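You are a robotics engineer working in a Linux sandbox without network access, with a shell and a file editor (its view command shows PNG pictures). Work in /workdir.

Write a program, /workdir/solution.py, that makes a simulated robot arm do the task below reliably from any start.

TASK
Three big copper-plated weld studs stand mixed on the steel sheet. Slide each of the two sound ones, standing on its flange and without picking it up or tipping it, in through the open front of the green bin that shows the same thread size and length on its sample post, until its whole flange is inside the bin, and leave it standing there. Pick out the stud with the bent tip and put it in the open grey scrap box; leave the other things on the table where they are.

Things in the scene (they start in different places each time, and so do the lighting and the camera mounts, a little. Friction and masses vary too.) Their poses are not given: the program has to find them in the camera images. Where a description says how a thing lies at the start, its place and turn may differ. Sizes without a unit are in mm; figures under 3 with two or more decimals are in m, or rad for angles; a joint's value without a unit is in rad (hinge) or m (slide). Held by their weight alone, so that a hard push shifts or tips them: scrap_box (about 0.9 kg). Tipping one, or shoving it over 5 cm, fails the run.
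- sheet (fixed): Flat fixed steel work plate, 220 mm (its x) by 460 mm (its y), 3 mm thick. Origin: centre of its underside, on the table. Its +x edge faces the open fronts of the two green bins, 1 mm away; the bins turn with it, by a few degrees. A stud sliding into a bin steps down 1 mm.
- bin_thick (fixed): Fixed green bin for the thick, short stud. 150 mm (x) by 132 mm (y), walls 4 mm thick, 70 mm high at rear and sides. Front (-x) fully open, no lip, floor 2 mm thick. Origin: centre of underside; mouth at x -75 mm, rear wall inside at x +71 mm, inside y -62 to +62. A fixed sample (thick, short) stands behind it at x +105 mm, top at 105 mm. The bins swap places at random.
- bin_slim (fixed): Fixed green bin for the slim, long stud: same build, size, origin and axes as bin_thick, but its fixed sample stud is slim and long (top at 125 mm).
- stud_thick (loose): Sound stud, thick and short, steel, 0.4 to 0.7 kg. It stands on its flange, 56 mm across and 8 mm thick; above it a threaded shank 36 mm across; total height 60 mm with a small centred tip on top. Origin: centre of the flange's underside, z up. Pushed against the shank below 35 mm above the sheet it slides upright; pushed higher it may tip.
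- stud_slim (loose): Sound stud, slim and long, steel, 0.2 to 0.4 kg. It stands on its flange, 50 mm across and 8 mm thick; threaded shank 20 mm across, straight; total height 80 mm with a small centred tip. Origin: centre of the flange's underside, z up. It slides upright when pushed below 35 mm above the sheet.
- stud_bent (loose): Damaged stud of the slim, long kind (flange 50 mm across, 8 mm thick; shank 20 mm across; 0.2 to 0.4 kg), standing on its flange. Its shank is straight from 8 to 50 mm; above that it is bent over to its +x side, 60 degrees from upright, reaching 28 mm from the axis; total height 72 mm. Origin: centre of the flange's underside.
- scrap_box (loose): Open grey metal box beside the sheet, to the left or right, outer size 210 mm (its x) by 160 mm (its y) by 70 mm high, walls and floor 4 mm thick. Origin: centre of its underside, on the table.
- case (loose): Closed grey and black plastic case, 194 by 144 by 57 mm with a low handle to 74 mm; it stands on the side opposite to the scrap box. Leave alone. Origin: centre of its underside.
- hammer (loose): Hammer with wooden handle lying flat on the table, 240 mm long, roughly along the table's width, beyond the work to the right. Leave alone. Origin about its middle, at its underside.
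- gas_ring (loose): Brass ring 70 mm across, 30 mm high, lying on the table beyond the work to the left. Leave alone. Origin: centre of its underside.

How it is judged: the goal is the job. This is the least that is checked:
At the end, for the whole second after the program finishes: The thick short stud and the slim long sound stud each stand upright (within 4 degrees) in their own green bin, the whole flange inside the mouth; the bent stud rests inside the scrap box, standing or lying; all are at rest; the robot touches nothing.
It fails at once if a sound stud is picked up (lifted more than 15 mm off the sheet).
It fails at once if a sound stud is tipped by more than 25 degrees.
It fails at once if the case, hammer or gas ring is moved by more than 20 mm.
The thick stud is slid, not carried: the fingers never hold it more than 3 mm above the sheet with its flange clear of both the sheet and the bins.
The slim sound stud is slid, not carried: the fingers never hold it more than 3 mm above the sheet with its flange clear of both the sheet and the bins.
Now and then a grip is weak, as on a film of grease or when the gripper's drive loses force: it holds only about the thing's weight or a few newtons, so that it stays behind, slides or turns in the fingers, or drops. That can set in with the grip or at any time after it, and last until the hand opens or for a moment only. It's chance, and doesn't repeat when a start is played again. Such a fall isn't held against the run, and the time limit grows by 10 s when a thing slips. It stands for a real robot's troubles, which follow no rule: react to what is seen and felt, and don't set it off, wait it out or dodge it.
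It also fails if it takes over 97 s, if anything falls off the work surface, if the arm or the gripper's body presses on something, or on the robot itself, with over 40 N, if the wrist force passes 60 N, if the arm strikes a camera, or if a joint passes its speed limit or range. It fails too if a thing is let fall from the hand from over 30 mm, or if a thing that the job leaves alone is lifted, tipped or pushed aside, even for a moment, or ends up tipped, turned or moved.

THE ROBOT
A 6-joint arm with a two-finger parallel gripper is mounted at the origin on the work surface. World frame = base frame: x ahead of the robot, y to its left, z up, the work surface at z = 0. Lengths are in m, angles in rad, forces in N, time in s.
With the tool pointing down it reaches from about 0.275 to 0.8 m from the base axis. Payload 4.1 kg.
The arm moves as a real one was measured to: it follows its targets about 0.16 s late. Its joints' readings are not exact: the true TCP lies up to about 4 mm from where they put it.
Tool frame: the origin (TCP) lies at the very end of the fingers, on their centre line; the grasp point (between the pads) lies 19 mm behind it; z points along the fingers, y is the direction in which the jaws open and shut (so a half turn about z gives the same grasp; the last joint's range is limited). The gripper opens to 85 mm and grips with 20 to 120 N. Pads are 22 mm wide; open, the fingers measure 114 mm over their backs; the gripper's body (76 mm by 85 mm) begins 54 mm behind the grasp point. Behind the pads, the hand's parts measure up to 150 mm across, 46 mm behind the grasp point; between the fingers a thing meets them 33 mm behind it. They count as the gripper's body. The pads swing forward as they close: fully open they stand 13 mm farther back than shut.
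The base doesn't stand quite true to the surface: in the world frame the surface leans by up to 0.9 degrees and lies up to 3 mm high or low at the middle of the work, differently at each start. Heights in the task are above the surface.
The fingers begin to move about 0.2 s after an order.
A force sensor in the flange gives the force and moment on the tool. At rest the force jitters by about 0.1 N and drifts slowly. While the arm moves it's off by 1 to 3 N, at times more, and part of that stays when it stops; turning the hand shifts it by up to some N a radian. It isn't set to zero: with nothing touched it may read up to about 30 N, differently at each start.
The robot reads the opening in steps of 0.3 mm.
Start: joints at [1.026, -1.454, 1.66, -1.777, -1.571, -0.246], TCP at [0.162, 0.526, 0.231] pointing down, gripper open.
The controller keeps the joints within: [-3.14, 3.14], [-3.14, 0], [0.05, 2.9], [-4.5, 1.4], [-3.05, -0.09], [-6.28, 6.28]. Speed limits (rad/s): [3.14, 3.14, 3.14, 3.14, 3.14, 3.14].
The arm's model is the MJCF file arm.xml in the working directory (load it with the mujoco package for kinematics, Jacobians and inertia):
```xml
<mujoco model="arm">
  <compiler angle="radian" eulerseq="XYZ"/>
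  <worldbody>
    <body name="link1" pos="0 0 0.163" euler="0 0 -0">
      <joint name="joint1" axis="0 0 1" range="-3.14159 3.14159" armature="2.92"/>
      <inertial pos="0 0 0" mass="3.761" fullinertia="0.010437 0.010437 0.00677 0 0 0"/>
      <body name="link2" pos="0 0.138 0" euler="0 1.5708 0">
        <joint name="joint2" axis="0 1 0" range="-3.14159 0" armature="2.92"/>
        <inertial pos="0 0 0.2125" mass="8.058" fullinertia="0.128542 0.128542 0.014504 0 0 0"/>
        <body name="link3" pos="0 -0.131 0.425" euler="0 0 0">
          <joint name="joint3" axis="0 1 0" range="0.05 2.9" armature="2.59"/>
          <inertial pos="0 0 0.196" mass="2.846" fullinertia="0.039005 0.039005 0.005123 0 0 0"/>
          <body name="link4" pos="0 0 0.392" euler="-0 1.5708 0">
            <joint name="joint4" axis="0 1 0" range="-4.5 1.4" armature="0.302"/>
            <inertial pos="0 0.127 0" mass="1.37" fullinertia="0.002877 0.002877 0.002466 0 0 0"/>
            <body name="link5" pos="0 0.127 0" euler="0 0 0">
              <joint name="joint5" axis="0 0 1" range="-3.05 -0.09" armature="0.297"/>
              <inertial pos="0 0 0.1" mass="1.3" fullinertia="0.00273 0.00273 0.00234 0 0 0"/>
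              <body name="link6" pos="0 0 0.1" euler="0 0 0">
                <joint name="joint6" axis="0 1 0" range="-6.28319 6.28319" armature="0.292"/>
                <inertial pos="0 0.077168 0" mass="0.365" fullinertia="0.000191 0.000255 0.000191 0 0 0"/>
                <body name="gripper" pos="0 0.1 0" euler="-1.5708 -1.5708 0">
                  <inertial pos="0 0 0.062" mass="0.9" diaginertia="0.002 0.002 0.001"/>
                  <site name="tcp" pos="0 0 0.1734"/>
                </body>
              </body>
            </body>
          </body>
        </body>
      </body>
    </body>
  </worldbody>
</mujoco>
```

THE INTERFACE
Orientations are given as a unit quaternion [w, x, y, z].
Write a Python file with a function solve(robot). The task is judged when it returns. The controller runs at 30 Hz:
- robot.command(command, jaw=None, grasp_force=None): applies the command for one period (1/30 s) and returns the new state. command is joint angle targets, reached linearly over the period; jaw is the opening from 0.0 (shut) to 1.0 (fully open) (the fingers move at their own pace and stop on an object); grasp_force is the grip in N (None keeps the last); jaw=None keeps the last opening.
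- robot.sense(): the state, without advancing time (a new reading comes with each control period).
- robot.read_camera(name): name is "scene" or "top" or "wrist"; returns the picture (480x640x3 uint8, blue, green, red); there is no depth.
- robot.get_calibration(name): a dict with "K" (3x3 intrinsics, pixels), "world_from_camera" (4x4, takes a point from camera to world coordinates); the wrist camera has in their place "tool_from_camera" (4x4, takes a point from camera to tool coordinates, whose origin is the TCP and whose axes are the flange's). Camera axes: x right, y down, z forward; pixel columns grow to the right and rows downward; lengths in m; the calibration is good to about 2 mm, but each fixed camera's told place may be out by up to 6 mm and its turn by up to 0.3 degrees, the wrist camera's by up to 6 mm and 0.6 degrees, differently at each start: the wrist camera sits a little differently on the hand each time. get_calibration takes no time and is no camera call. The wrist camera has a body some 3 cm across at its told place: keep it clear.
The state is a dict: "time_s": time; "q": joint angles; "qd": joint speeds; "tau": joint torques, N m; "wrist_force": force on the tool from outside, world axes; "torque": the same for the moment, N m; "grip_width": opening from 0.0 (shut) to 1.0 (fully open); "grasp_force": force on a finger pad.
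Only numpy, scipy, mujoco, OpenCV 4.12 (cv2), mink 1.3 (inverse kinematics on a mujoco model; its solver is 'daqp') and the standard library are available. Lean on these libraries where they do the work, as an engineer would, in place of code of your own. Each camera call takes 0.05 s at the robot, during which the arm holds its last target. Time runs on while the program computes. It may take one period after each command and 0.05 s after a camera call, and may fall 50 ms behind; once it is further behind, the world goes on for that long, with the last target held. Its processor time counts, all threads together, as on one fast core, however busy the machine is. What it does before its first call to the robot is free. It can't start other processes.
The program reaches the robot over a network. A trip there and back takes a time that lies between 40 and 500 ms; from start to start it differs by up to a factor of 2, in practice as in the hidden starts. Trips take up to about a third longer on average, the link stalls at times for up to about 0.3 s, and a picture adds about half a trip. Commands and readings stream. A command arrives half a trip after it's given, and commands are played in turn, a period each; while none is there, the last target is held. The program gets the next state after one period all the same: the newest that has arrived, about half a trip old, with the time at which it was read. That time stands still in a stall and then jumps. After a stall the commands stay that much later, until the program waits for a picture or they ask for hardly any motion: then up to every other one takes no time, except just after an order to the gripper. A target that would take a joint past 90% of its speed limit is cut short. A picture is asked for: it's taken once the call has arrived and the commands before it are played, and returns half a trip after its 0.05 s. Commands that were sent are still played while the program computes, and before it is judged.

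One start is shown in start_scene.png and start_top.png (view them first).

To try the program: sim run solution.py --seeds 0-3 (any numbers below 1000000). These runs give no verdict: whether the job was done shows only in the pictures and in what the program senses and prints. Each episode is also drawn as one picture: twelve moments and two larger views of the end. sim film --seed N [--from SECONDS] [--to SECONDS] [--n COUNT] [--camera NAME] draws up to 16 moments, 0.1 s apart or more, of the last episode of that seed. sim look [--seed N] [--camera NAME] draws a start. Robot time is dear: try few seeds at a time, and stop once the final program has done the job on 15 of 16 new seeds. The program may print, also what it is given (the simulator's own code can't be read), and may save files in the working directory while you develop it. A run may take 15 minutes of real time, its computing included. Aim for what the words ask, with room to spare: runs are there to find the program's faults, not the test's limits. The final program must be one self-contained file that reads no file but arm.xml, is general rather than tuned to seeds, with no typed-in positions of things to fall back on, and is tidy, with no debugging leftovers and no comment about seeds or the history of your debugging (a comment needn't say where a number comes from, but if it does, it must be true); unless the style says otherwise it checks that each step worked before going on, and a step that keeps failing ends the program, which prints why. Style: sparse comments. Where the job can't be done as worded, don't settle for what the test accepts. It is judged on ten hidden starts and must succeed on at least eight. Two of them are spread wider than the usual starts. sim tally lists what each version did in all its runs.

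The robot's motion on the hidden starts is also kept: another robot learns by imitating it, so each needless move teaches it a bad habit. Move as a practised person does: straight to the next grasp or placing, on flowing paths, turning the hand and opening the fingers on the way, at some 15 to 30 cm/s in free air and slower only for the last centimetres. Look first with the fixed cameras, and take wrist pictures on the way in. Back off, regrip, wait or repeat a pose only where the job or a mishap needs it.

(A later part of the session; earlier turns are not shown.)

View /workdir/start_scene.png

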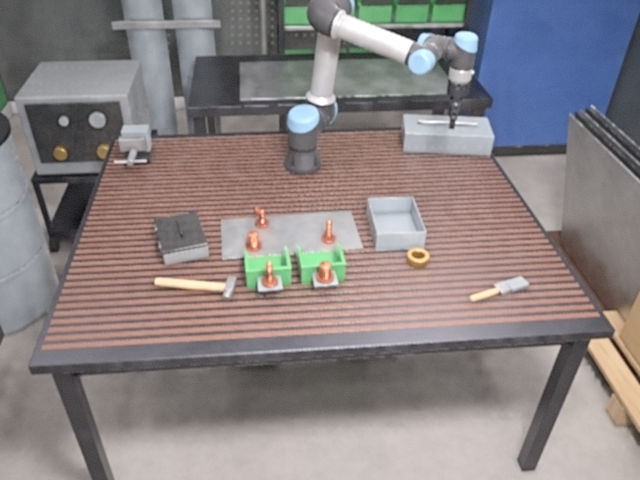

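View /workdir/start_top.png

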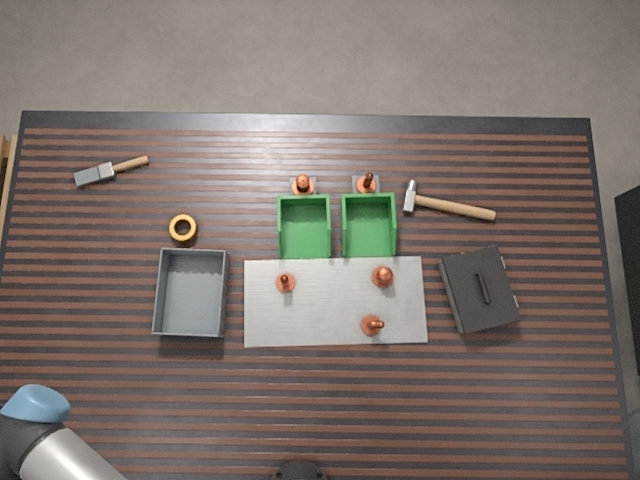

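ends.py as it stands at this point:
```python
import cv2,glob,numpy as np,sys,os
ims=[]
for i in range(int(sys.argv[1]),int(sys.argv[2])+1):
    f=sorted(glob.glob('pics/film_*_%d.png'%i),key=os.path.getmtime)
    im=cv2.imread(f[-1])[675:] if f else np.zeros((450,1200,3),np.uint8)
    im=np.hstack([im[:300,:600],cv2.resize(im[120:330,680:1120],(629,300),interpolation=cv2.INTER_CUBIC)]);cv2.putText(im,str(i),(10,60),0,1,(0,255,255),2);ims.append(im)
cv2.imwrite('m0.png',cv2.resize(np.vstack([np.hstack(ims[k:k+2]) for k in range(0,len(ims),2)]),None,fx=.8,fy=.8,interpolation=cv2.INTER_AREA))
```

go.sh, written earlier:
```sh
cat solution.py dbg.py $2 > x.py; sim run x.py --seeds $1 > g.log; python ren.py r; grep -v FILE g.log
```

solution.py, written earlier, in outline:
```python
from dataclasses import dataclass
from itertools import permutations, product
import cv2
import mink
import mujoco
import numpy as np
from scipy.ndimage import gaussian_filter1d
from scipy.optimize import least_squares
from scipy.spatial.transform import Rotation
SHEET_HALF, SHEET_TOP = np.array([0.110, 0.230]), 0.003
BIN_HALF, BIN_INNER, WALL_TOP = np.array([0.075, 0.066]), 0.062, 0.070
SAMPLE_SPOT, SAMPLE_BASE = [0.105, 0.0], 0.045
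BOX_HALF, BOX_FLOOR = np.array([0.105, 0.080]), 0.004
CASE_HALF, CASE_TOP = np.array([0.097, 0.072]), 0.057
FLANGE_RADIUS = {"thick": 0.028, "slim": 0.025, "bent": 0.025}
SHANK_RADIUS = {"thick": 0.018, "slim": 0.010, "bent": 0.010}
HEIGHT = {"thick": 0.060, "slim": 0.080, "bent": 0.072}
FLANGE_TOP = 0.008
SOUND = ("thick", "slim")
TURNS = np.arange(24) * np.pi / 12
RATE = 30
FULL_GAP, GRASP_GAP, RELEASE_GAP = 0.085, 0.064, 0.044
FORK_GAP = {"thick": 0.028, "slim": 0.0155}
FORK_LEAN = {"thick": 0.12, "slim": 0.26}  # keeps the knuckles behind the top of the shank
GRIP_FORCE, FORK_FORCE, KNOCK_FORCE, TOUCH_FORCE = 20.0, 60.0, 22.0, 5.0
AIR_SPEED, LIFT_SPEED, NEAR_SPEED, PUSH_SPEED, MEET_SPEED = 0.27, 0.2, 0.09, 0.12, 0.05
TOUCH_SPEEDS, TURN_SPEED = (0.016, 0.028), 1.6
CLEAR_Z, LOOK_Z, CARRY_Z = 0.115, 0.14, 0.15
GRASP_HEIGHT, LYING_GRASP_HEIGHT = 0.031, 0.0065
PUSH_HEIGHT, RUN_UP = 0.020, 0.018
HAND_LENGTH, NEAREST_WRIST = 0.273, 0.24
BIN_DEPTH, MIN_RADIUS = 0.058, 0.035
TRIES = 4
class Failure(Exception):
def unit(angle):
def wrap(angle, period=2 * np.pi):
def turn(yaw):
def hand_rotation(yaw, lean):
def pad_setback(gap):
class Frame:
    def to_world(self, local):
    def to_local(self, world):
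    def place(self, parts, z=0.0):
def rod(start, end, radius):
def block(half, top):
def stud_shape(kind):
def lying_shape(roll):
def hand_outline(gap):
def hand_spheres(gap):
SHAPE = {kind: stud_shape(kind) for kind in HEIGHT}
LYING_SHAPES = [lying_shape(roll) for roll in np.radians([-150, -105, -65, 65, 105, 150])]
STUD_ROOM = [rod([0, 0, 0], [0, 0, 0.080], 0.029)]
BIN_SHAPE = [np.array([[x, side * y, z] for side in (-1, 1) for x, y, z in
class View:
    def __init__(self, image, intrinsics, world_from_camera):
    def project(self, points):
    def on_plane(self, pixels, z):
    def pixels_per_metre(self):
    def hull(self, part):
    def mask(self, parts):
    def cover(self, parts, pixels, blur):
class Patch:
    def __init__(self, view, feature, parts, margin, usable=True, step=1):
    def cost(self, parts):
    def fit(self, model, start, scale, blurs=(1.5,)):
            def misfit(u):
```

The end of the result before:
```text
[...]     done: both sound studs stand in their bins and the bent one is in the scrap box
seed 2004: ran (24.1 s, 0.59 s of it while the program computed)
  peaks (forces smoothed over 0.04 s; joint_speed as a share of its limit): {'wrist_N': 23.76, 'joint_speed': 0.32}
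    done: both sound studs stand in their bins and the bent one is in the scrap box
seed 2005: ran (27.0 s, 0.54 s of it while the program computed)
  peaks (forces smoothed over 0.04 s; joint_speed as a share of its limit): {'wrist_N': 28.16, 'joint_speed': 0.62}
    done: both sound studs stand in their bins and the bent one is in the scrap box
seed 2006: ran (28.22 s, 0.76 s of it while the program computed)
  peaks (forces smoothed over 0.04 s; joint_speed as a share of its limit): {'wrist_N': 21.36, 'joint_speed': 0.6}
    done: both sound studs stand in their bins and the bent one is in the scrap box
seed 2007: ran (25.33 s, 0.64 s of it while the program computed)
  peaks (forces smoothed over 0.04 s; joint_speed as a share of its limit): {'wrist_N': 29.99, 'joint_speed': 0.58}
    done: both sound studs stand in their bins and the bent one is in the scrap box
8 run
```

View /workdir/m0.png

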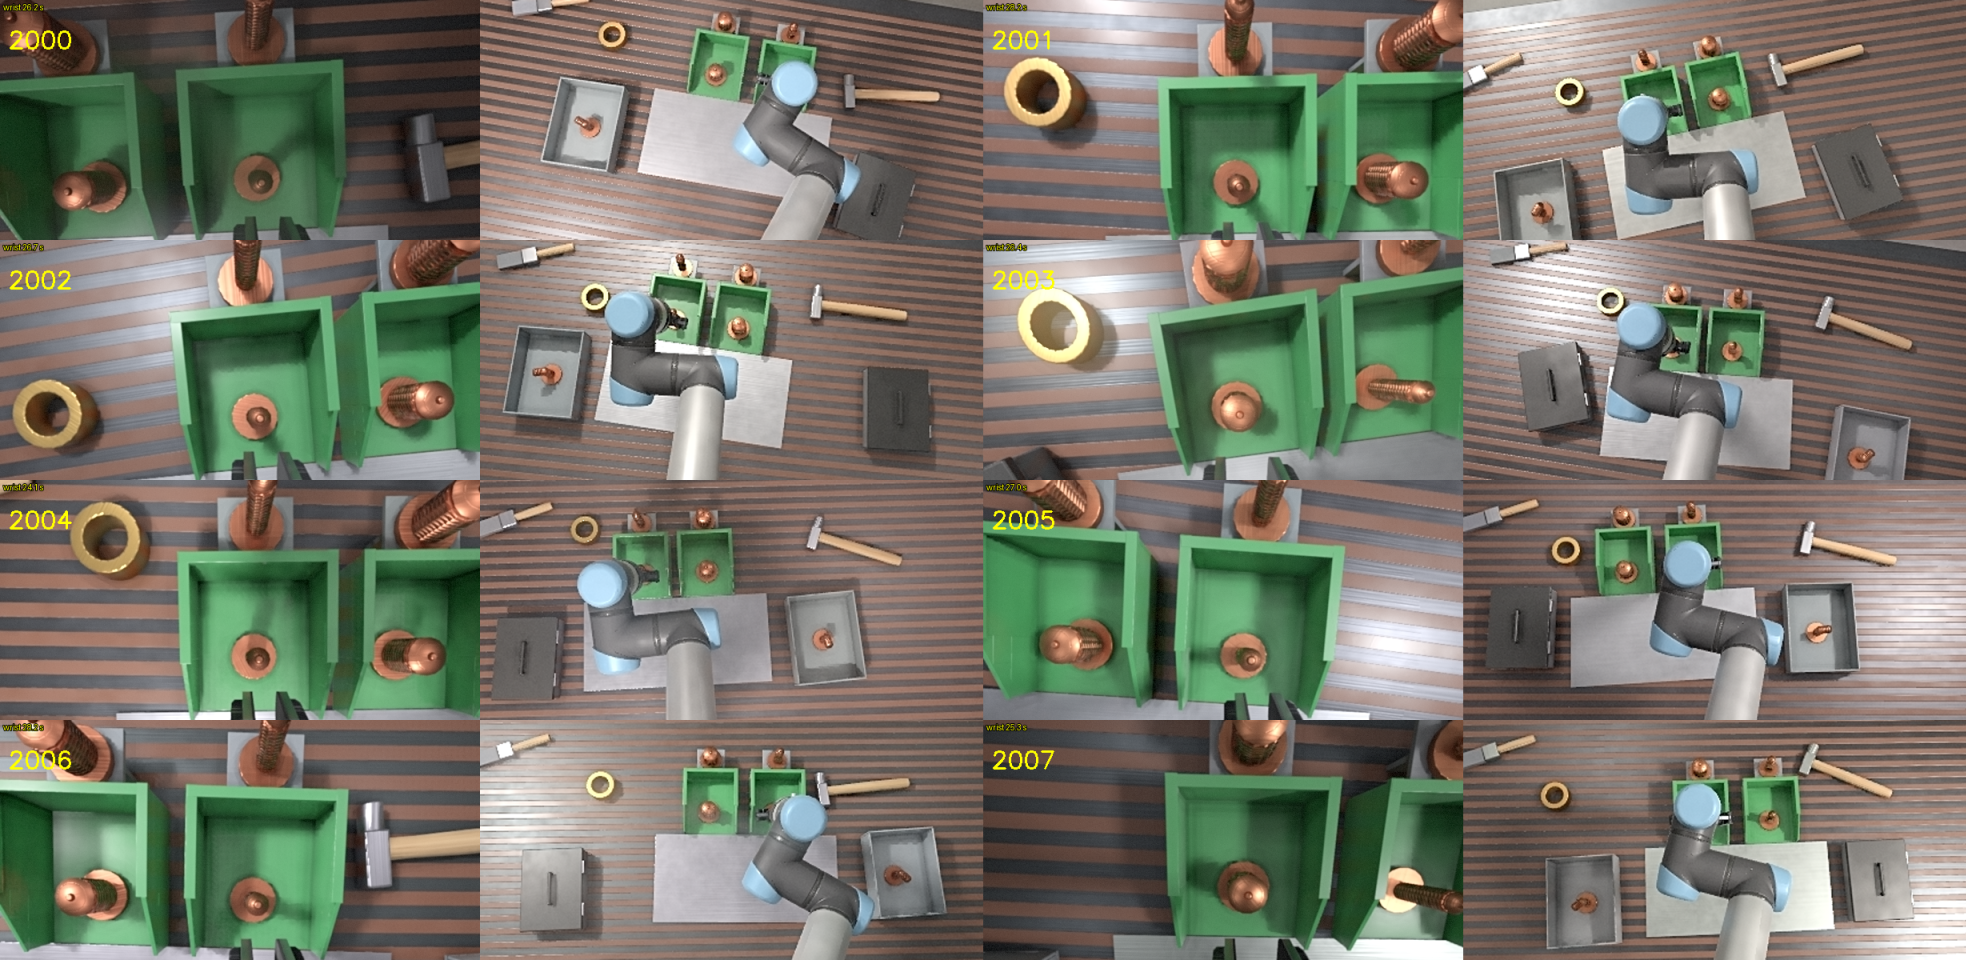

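```bash
cd /workdir; sim run solution.py --seeds 2008-2015 --film | grep -v "printed\|drawn"; python ends.py 2008 2015; sim tally | tail -8
```

View /workdir/m0.png

```text
seed 2008: ran (34.98 s, 1.47 s of it while the program computed)
  peaks (forces smoothed over 0.04 s; joint_speed as a share of its limit): {'wrist_N': 25.19, 'joint_speed': 0.67}
    looking for the bent stud
    looking for the bent stud
    done: both sound studs stand in their bins and the bent one is in the scrap box
seed 2009: ran (23.71 s, 0.62 s of it while the program computed)
  peaks (forces smoothed over 0.04 s; joint_speed as a share of its limit): {'wrist_N': 21.95, 'joint_speed': 0.5}
    done: both sound studs stand in their bins and the bent one is in the scrap box
seed 2010: ran (24.54 s, 0.68 s of it while the program computed)
  peaks (forces smoothed over 0.04 s; joint_speed as a share of its limit): {'wrist_N': 23.02, 'joint_speed': 0.36}
    done: both sound studs stand in their bins and the bent one is in the scrap box
seed 2011: ran (26.22 s, 0.69 s of it while the program computed)
  peaks (forces smoothed over 0.04 s; joint_speed as a share of its limit): {'wrist_N': 21.7, 'joint_speed': 0.6}
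    done: both sound studs stand in their bins and the bent one is in the scrap box
seed 2012: ran (24.99 s, 0.61 s of it while the program computed)
  peaks (forces smoothed over 0.04 s; joint_speed as a share of its limit): {'wrist_N': 20.31, 'joint_speed': 0.63}
    done: both sound studs stand in their bins and the bent one is in the scrap box
seed 2013: ran (25.09 s, 0.64 s of it while the program computed)
  peaks (forces smoothed over 0.04 s; joint_speed as a share of its limit): {'wrist_N': 25.36, 'joint_speed': 0.29}
    done: both sound studs stand in their bins and the bent one is in the scrap box
seed 2014: ran (27.26 s, 0.64 s of it while the program computed)
  peaks (forces smoothed over 0.04 s; joint_speed as a share of its limit): {'wrist_N': 27.44, 'joint_speed': 0.65}
    done: both sound studs stand in their bins and the bent one is in the scrap box
seed 2015: ran (28.54 s, 0.72 s of it while the program computed)
  peaks (forces smoothed over 0.04 s; joint_speed as a share of its limit): {'wrist_N': 20.01, 'joint_speed': 0.66}
    done: both sound studs stand in their bins and the bent one is in the scrap box
8 run
version 7, x.py: 4 runs, on seeds 4-7; peak wrist force 65 N, highest fall 78 mm, largest shift of a thing to be left alone 0 mm
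version 8, x.py: 4 runs, on seeds 4-7; peak wrist force 44 N, highest fall 78 mm, largest shift of a thing to be left alone 0 mm
version 9, x.py: 2 runs, on seeds 18-19; peak wrist force 62 N, highest fall 0 mm, largest shift of a thing to be left alone 0 mm
version 10, x.py: 2 runs, on seeds 18-19; peak wrist force 38 N, highest fall 0 mm, largest shift of a thing to be left alone 0 mm
version 11, x.py: 1 runs, on seeds 21; peak wrist force 2 N, highest fall 0 mm, largest shift of a thing to be left alone 0 mm
version 12, x.py: 8 runs, on seeds 100-107; peak wrist force 36 N, highest fall 0 mm, largest shift of a thing to be left alone 0 mm
version 13, x.py: 4 runs, on seeds 3,32,103,107; peak wrist force 32 N, highest fall 0 mm, largest shift of a thing to be left alone 0 mm
version 14, solution.py as it stands: 16 runs, on seeds 2000-2015; peak wrist force 30 N, highest fall 0 mm, largest shift of a thing to be left alone 0 mm
```

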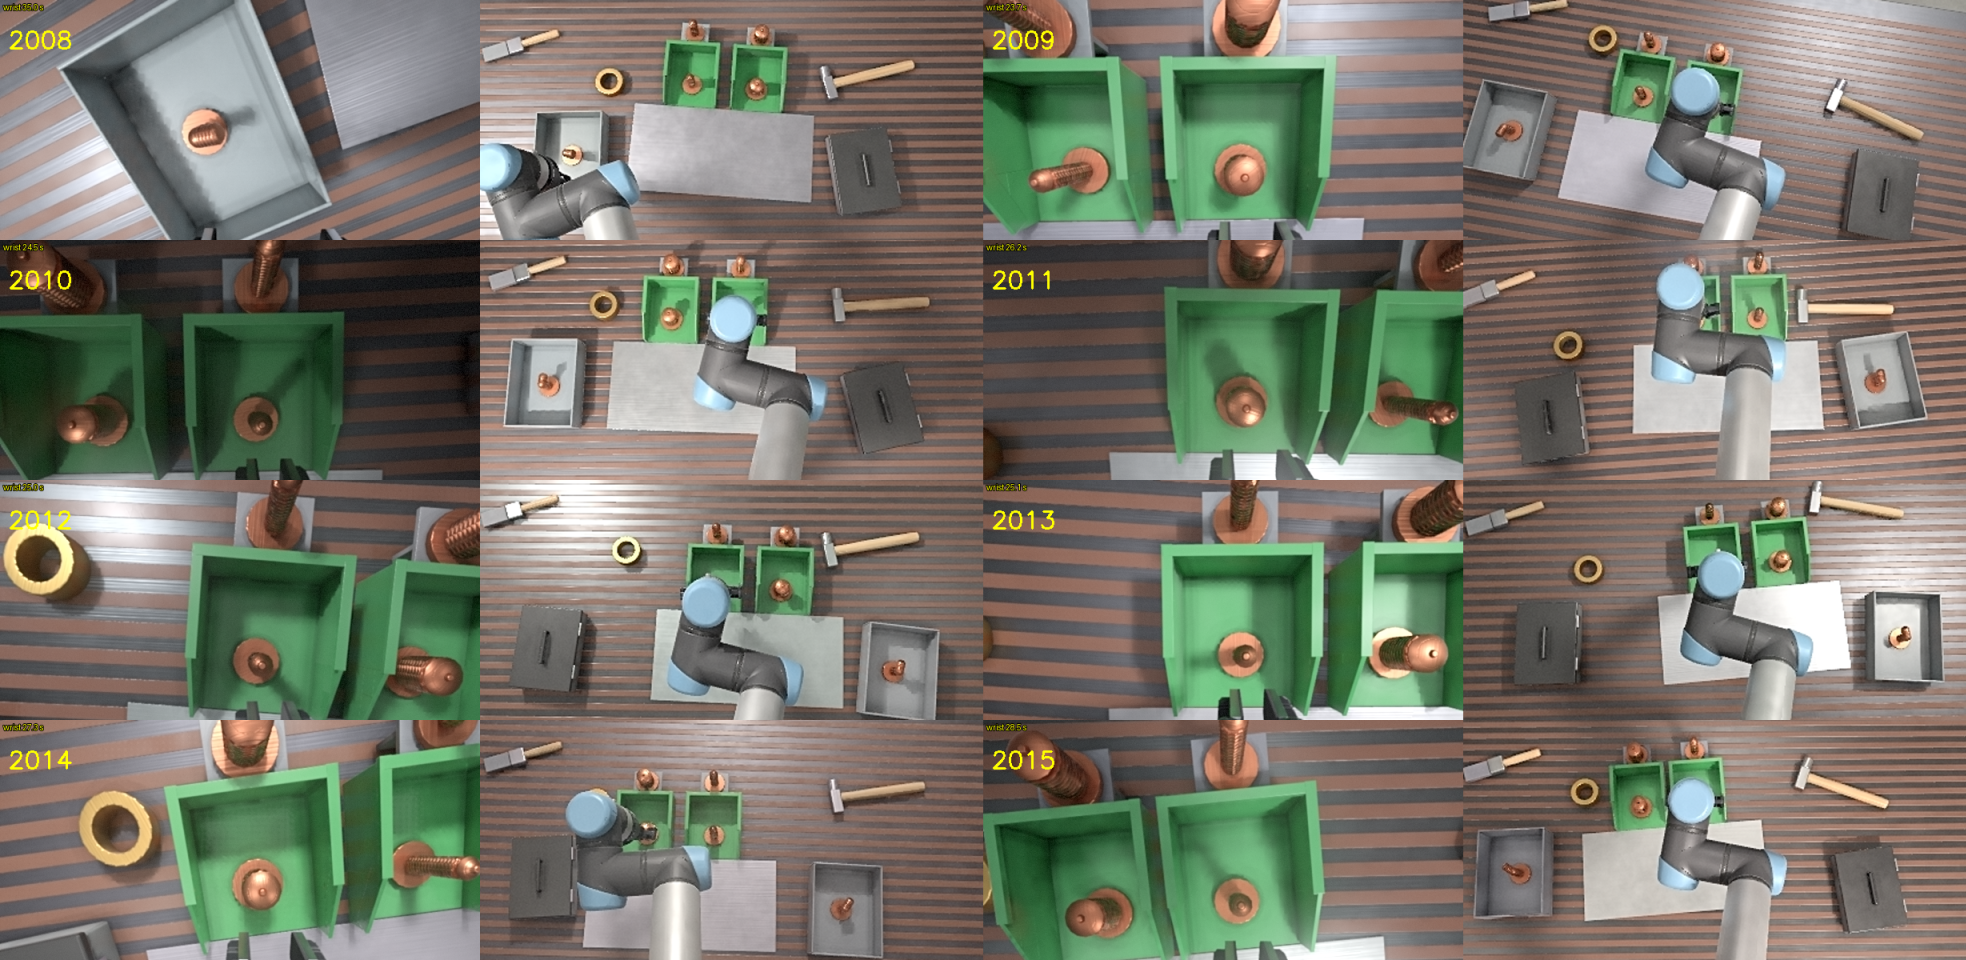

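```bash
cd /workdir && sim film --seed 2008 --from 4 --to 16 --n 16; sim tally | tail -30; ls; grep -n "looking for" -B25 -A10 solution.py | head -120; grep -l 2008 *.log *.txt 2>/dev/null
```

```text
picture: /workdir/pics/part_1_2008.png
versions 1-2: 66 runs
version 3, x.py: 4 runs, on seeds 12-15; peak wrist force 1 N, highest fall 0 mm, largest shift of a thing to be left alone 0 mm
version 4, x.py: 2 runs, on seeds 0-1; peak wrist force 37 N, highest fall 0 mm, largest shift of a thing to be left alone 0 mm
version 5, x.py: 4 runs, on seeds 2-5; peak wrist force 4 N, highest fall 0 mm, largest shift of a thing to be left alone 0 mm
version 6, x.py: 2 runs, on seeds 2-3; peak wrist force 25 N, highest fall 0 mm, largest shift of a thing to be left alone 0 mm
version 7, x.py: 4 runs, on seeds 4-7; peak wrist force 65 N, highest fall 78 mm, largest shift of a thing to be left alone 0 mm
version 8, x.py: 4 runs, on seeds 4-7; peak wrist force 44 N, highest fall 78 mm, largest shift of a thing to be left alone 0 mm
version 9, x.py: 2 runs, on seeds 18-19; peak wrist force 62 N, highest fall 0 mm, largest shift of a thing to be left alone 0 mm
version 10, x.py: 2 runs, on seeds 18-19; peak wrist force 38 N, highest fall 0 mm, largest shift of a thing to be left alone 0 mm
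version 11, x.py: 1 runs, on seeds 21; peak wrist force 2 N, highest fall 0 mm, largest shift of a thing to be left alone 0 mm
version 12, x.py: 8 runs, on seeds 100-107; peak wrist force 36 N, highest fall 0 mm, largest shift of a thing to be left alone 0 mm
version 13, x.py: 4 runs, on seeds 3,32,103,107; peak wrist force 32 N, highest fall 0 mm, largest shift of a thing to be left alone 0 mm
version 14, solution.py as it stands: 16 runs, on seeds 2000-2015; peak wrist force 30 N, highest fall 0 mm, largest shift of a thing to be left alone 0 mm
arm.xml
data
dbg.py
e1.py
e2.py
ends.py
g.log
go.sh
grab.py
inj.py
inj2.py
m0.png
m1.png
m2.png
o1.log
o2.log
o3.log
o4.log
part_a.py
part_b.py
part_c.py
pics
pl.py
ren.py
show.py
solution.py
start_scene.png
start_top.png
t1.py
t10.py
t11.py
t12.py
t13.py
t14.py
t15.py
t2.py
t3.py
t4.py
t5.py
t6.py
t7.py
t8.py
t9.py
tr.py
w.png
x.py
zoom.py
856-            elif target.seen_close:
857-                target = self.stud("slim")
858-            view = self.look_at(target, self.grasp_yaw(target) if target.kind == "bent" else self.arm.pose[3] / 2, 0.12)
859-            seen = [target] + [stud for stud in pair if stud is not target and self.in_view(view, stud)]
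860-            places = [self.weigh_kinds(view, stud, 0.022, self.backdrop(view, stud.frame.xy)) for stud in seen]
861-            self.name_studs()
862-            if look == 0:
863-                self.align(places[0][target.kind] - target.frame.xy)
864-            for stud in seen:
865-                if np.linalg.norm(stud.frame.xy - view.eye[:2]) < 0.2:
866-                    self.measure(view, stud)
867-            if self.stud("bent").seen_close and self.lead > 20:
868-                return
869-        raise Failure("the bent stud cannot be told from the sound slim one")
870-
871-    def search_from_above(self, stud):
872-        """Searches with the top camera, swinging the arm out of its way if need be."""
873-        if self.search(self.fixed_view("top"), stud):
874-            return True
875-        bearing = np.arctan2(self.arm.pose[1], self.arm.pose[0])
876-        self.arm.go([*0.38 * unit(bearing - np.copysign(0.9, bearing)), 0.2, *self.arm.pose[3:]])
877-        return self.search(self.fixed_view("top"), stud)
878-
879-    def recover(self, stud):
880-        """Finds a stud that is not where it should be, and sees it at rest."""
881:        print(f"looking for the {stud.kind} stud")
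882-        arm, self.planned = self.arm, None
883-        arm.go([*arm.pose[:2], max(arm.pose[2], LOOK_Z), arm.pose[3], 0], GRASP_GAP)
884-        for look in range(TRIES + 1):
885-            before = stud.frame.xy
886-            below = look == 0 and np.linalg.norm(before - arm.pose[:2]) < 0.1
887-            view = self.wrist_view() if below else self.look_at(stud, self.grasp_yaw(stud), 0.03)
888-            seen = self.search(view, stud)
889-            if not seen and not self.search_from_above(stud):
890-                break
891-            if self.in_box(stud.frame.xy, 0.01):
```

View /workdir/pics/part_1_2008.png

```bash
cd /workdir && grep -n "2008" -A10 -B10 o*.log g.log | head -80; sed -n 890,1100p solution.py
```

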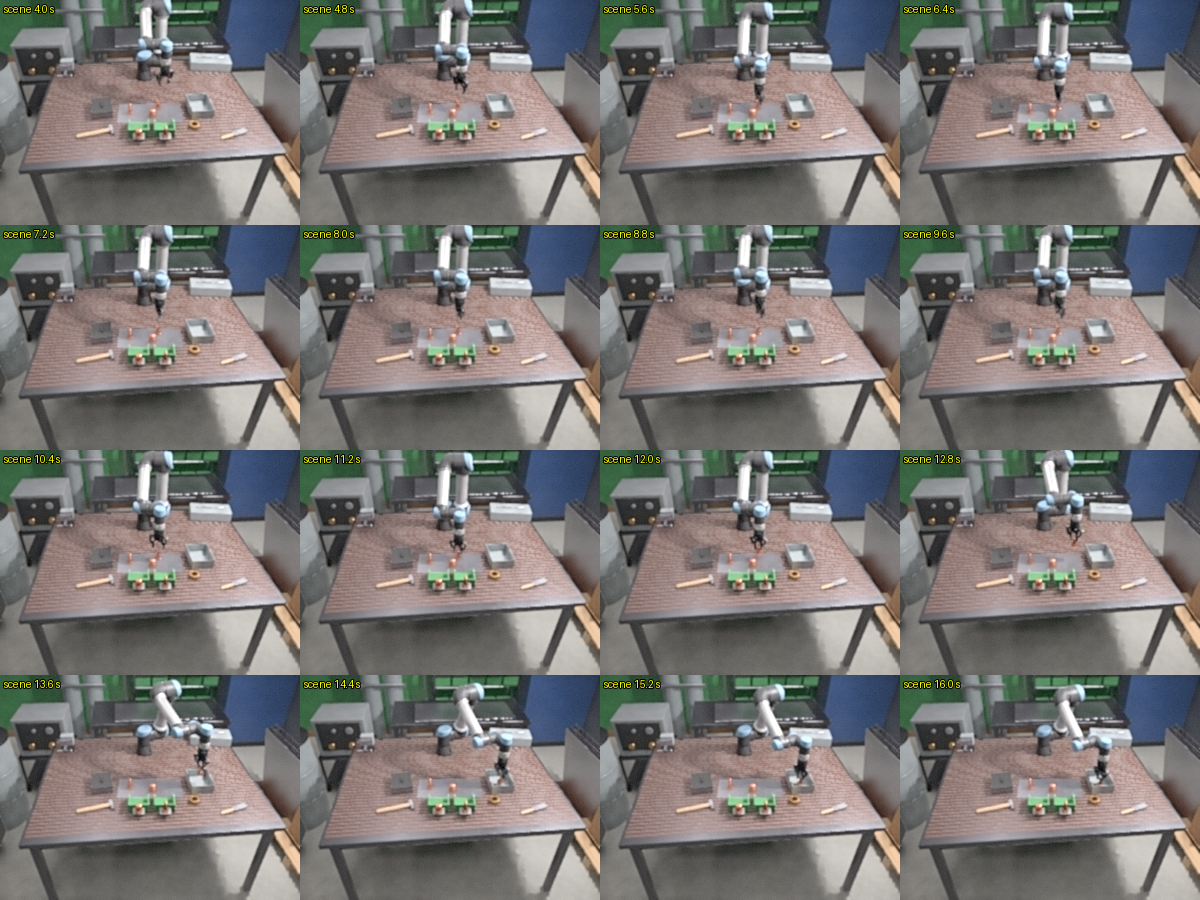

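```text
                break
            if self.in_box(stud.frame.xy, 0.01):
                return
            if seen and np.linalg.norm(stud.frame.xy - before) < 0.013 and self.in_view(view, stud):
                stud.level = self.table_level(view, stud.frame.xy) if stud.lying_shape else 0.0
                return
        raise Failure(f"the {stud.kind} stud cannot be found")

    # the bent stud

    def solids(self, places):
        """The things that stay where they are, and sound studs at the given places."""
        solids = [Solid(self.box, BOX_HALF, WALL_TOP), Solid(self.case, CASE_HALF, CASE_TOP),
                  Solid(self.case, np.array([0.05, 0.01]), 0.074)]
        walls = [([0, side * 0.064], [0.075, 0.002]) for side in (-1, 1)] + [([0.073, 0], [0.002, 0.066])]
        solids += [Solid(Frame(frame.to_world(at), frame.yaw), np.array(half), WALL_TOP)
                   for frame in self.bins.values() for at, half in walls]
        return solids + [solid for kind, xy in places.items() for solid in stud_solids(kind, xy)]

    def sound_places(self):
        return {kind: self.stud(kind).frame.xy for kind in SOUND}

    def grasp_yaw(self, stud):
        """The jaws shut across the plane of the bend, or across the lying shank."""
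        middle = (self.arm.pose[3] + self.sheet.yaw) / 2
        return middle + wrap(stud.frame.yaw - middle, np.pi)

    def grasp(self, stud):
        arm, xy, solids, options = self.arm, stud.frame.xy, self.solids(self.sound_places()), []
        z = self.ground(xy) + (LYING_GRASP_HEIGHT if stud.lying_shape else GRASP_HEIGHT)
        for twist, gap in product((0, -0.25, 0.25, -0.5, 0.5), (GRASP_GAP, 0.052, 0.040)):
            yaw = np.array(self.grasp_yaw(stud) + twist)
            room = hand_clearance(xy, z, yaw, 0, gap, solids)
            if room > 0 and np.linalg.norm(xy) > NEAREST_WRIST:
                options.append((min(room, 0.012) - 0.012 * abs(twist) + 0.2 * gap, float(yaw), gap))
        if not options:
            raise Failure("the bent stud lies where the fingers cannot get at it")
        _, yaw, gap = max(options)
        way = [[*xy, height + stud.level, yaw, 0] for height in (CLEAR_Z, z + 0.025, z)]
        if not arm.move(way, [AIR_SPEED, LIFT_SPEED, NEAR_SPEED], gap, ease=0.1):
            return False
        arm.step(arm.pose, 0.0, GRIP_FORCE)
        self.planned = self.next_push(self.box.xy)  # while the fingers shut
        arm.hold(lambda: arm.state["grasp_force"] > 2 or arm.gap < 0.012, 1.2)
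        return 0.012 < arm.gap < 0.034

    def carry_route(self, start):
        """A curve to the box that bows around the sound studs and the bins rather than passing over them."""
        bows = np.linspace(-0.16, 0.16, 17)
        side = unit(np.arctan2(*(self.box.xy - start)[::-1]) + np.pi / 2)
        routes = bezier(np.linspace(start, self.box.xy, 4) + bows[:, None, None] * np.outer([0, 1, 1, 0], side))
        below = [stud_solids(kind, xy)[0] for kind, xy in self.sound_places().items()]
        below += [Solid(frame, BIN_HALF, WALL_TOP) for frame in self.bins.values()]
        room = np.min([solid.distance(routes) for solid in below], axis=(0, 2))
        cramped = np.maximum(0.35 - np.linalg.norm(routes, axis=-1).min(1), 0)
        return routes[np.argmin(0.25 * np.abs(bows) + np.maximum(0.04 - room, 0) + cramped)]

    def carry_and_place(self, stud):
        """True if the stud was felt to land on the floor of the box."""
        arm = self.arm
        floor = BOX_FLOOR + (LYING_GRASP_HEIGHT if stud.lying_shape else GRASP_HEIGHT)
        next_yaw = self.planned.poses(0, self.sheet.yaw)[0, 3] if self.planned else arm.pose[3]
        route = self.carry_route(arm.pose[:2])
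        yaws = np.linspace(arm.pose[3], arm.pose[3] + np.clip((next_yaw - arm.pose[3]) / 2, -0.8, 0.8), len(route))
        way = [[*xy, CARRY_Z, yaw, 0] for xy, yaw in zip(route, yaws)]
        # The slow part starts early, as a stud that has slid in the fingers hangs lower.
        way.append([*self.box.xy, floor + (0.016 if stud.lying_shape else 0.03), yaws[-1], 0])

        def dropped():
            return arm.gap < 0.004

        arm.move(way, [LIFT_SPEED] + [AIR_SPEED] * (len(way) - 2) + [LIFT_SPEED], until=dropped)
        if dropped():
            return False
        if not self.in_box(arm.pose[:2], 0.06) or arm.pose[2] > floor + 0.06:
            raise Failure("the bent stud was knocked on its way to the box")
        return arm.touch_down(floor, max(floor - 0.018, BOX_FLOOR + 0.011)) and not dropped()

    def scrap_bent(self):
        arm, stud = self.arm, self.stud("bent")
        for _ in range(TRIES):
            if stud.done:
                return
            placed = self.grasp(stud) and self.carry_and_place(stud)
            gap = max(arm.gap, RELEASE_GAP)
            arm.step(arm.pose, gap)
            if not arm.hold(lambda: arm.gap > gap - 0.016, 2.0):
                raise Failure("the fingers do not open")
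            stud.frame, stud.seen_close = Frame(arm.tool()[:2, 3], stud.frame.yaw), False
            if not placed:
                self.recover(stud)
            stud.done = self.in_box(stud.frame.xy, 0.01)
        if not stud.done:
            raise Failure("the bent stud could not be brought to the scrap box")

    # the sound studs

    def pushes(self, kind, places, tracks, **options):
        others = {other: xy for other, xy in places.items() if other != kind}
        return rank_pushes(kind, tracks, self.solids(others), self.sheet, **options)

    def plan(self, hand, order, first=None):
        """Cost and first push of sliding the studs home in this order, after `first` if given."""
        places, steps, cost = self.sound_places(), [first] if first else [], 0.0
        for kind in order:
            if steps:
                places[steps[-1].kind] = steps[-1].track[-1]
            found = self.pushes(kind, places, tracks_to_bin(places[kind], self.bins[kind]))
            if not found:
                return np.inf, None
            steps.append(found[0])
        yaw = self.sheet.yaw
        for push in steps:
            poses = push.poses(0, self.sheet.yaw)
            cost += push.cost + 0.4 * np.linalg.norm(poses[0, :2] - hand) + 0.03 * abs(poses[0, 3] - yaw)
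            hand, yaw = poses[-1, :2], poses[-1, 3]
        return cost, steps[0] if steps else None

    def next_push(self, hand):
        """The push to do now, if any: a stud straight home, or to a better start if it has no clear way."""
        places, left = self.sound_places(), [kind for kind in SOUND if not self.stud(kind).done]
        plans = [self.plan(hand, order) for order in permutations(left)]
        if min(cost for cost, _ in plans) == np.inf:
            asides = []
            for kind in left:
                ends = places[kind] + np.vstack([length * unit(TURNS) for length in (0.05, 0.08, 0.11)])
                ends = ends[self.sheet.to_local(ends)[:, 0] < SHEET_HALF[0] - 0.04]
                asides += self.pushes(kind, places, np.linspace(places[kind], ends, 25, axis=1), keep=len(ends))
            asides = list({(push.kind, *push.track[-1]): push for push in asides[::-1]}.values())
            porch = {kind: self.bins[kind].to_world([-0.22, 0]) for kind in left}
            asides.sort(key=lambda push: push.cost + np.linalg.norm(push.track[-1] - porch[push.kind])
                        + 0.04 * abs(wrap(push.yaws[0] - self.sheet.yaw)))
            for push in asides[:40]:
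                plans.append(self.plan(hand, sorted(left, key=lambda kind: kind == push.kind), push))
                if sum(cost < np.inf for cost, _ in plans) == 3:
                    break
        return min(plans, key=lambda plan: plan[0])[1]

    def slide(self, push):
        """False if the stud is not seen where it should be, before or after the push."""
        arm, stud = self.arm, self.stud(push.kind)
        arm.go(push.poses(CLEAR_Z, self.sheet.yaw)[0], FORK_GAP[stud.kind])
        if not arm.hold(lambda: abs(arm.gap - FORK_GAP[stud.kind]) < 0.001, 2.0):
            raise Failure("the fingers do not take the opening for the fork")
        if not self.measure(self.wrist_view(calibrate=True), stud):
            return False
        shift = stud.frame.xy - push.track[0]
        if np.linalg.norm(shift) > 0.01:
            return True  # too far from the plan, which is made again
        push.track = push.track + np.linspace(1, 0, len(push.track))[:, None] ** 0.5 * shift
        way = push.poses(SHEET_TOP + PUSH_HEIGHT, arm.pose[3])
        along = np.r_[0, np.cumsum(np.linalg.norm(np.diff(push.track, axis=0), axis=1))][:-1]
        speeds = np.r_[LIFT_SPEED, NEAR_SPEED, MEET_SPEED, np.interp(along, [0.005, 0.03], [MEET_SPEED, PUSH_SPEED])]
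        finished = arm.move([way[0] + [0, 0, 0.025, 0, 0], *way], speeds, ease=0.1,
                            until=lambda: arm.gap > FORK_GAP[stud.kind] + 0.003)
        stud.frame.xy = arm.pose[:2] + fork_reach(stud.kind) * unit(arm.pose[3])
        if not (finished and self.measure(self.wrist_view(), stud)):
            return False
        stud.done = self.in_bin(stud, 0.012)
        return True

    def slide_sound(self):
        for _ in range(2 * TRIES):
            if all(self.stud(kind).done for kind in SOUND):
                return
            push, self.planned = self.planned or self.next_push(self.arm.pose[:2]), None
            if push is None:
                raise Failure("there is no clear way to slide the studs to their bins")
            if not self.slide(push):
                stud = self.stud(push.kind)
                self.recover(stud)
                stud.done = self.in_bin(stud, 0.012)
        if not all(self.stud(kind).done for kind in SOUND):
            raise Failure("the sound studs could not be slid into their bins")

    def check_result(self):
        """Lifts the hand clear and looks once more; a stud that is out of place is marked as not done."""
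        arm, bent = self.arm, self.stud("bent")
        arm.move(arm.way_up() or [arm.pose], LIFT_SPEED)
        view = self.wrist_view()
        for stud in map(self.stud, SOUND):
            if np.linalg.norm(stud.frame.xy - arm.pose[:2]) < 0.08:
                if not self.measure(view, stud):
                    self.recover(stud)
                stud.done = self.in_bin(stud, 0.008)
        if not any(self.in_box(xy, 0.01) for xy in self.copper_spots(self.fixed_view("top"), bent)):
            self.recover(bent)
            bent.done = self.in_box(bent.frame.xy, 0.01)
        return all(stud.done for stud in self.studs)


def solve(robot):
    try:
        Job(robot).run()
        print("done: both sound studs stand in their bins and the bent one is in the scrap box")
    except Failure as failure:
        print("stopped:", failure)
```

```bash
cd /workdir && mkdir -p scratch && mv data dbg.py e1.py e2.py ends.py *.log go.sh grab.py inj*.py m?.png part_?.py pl.py ren.py show.py t[0-9]*.py tr.py w.png x.py zoom.py scratch/ && ls && grep -nE "^(import|from) |open\(|imwrite|imread|seed|\.xml" solution.py; python -c "import solution; print(solution.solve)"; sim tally | tail -1
```

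```text
arm.xml
pics
scratch
solution.py
start_scene.png
start_top.png
7:from dataclasses import dataclass
8:from itertools import permutations, product
10:import cv2
11:import mink
12:import mujoco
13:import numpy as np
14:from scipy.ndimage import gaussian_filter1d
15:from scipy.optimize import least_squares
16:from scipy.spatial.transform import Rotation
568:        model = mujoco.MjModel.from_xml_path("arm.xml")
<function solve at 0x7fa9e3d4ca40>
version 14, solution.py as it stands: 16 runs, on seeds 2000-2015; peak wrist force 30 N, highest fall 0 mm, largest shift of a thing to be left alone 0 mm
```

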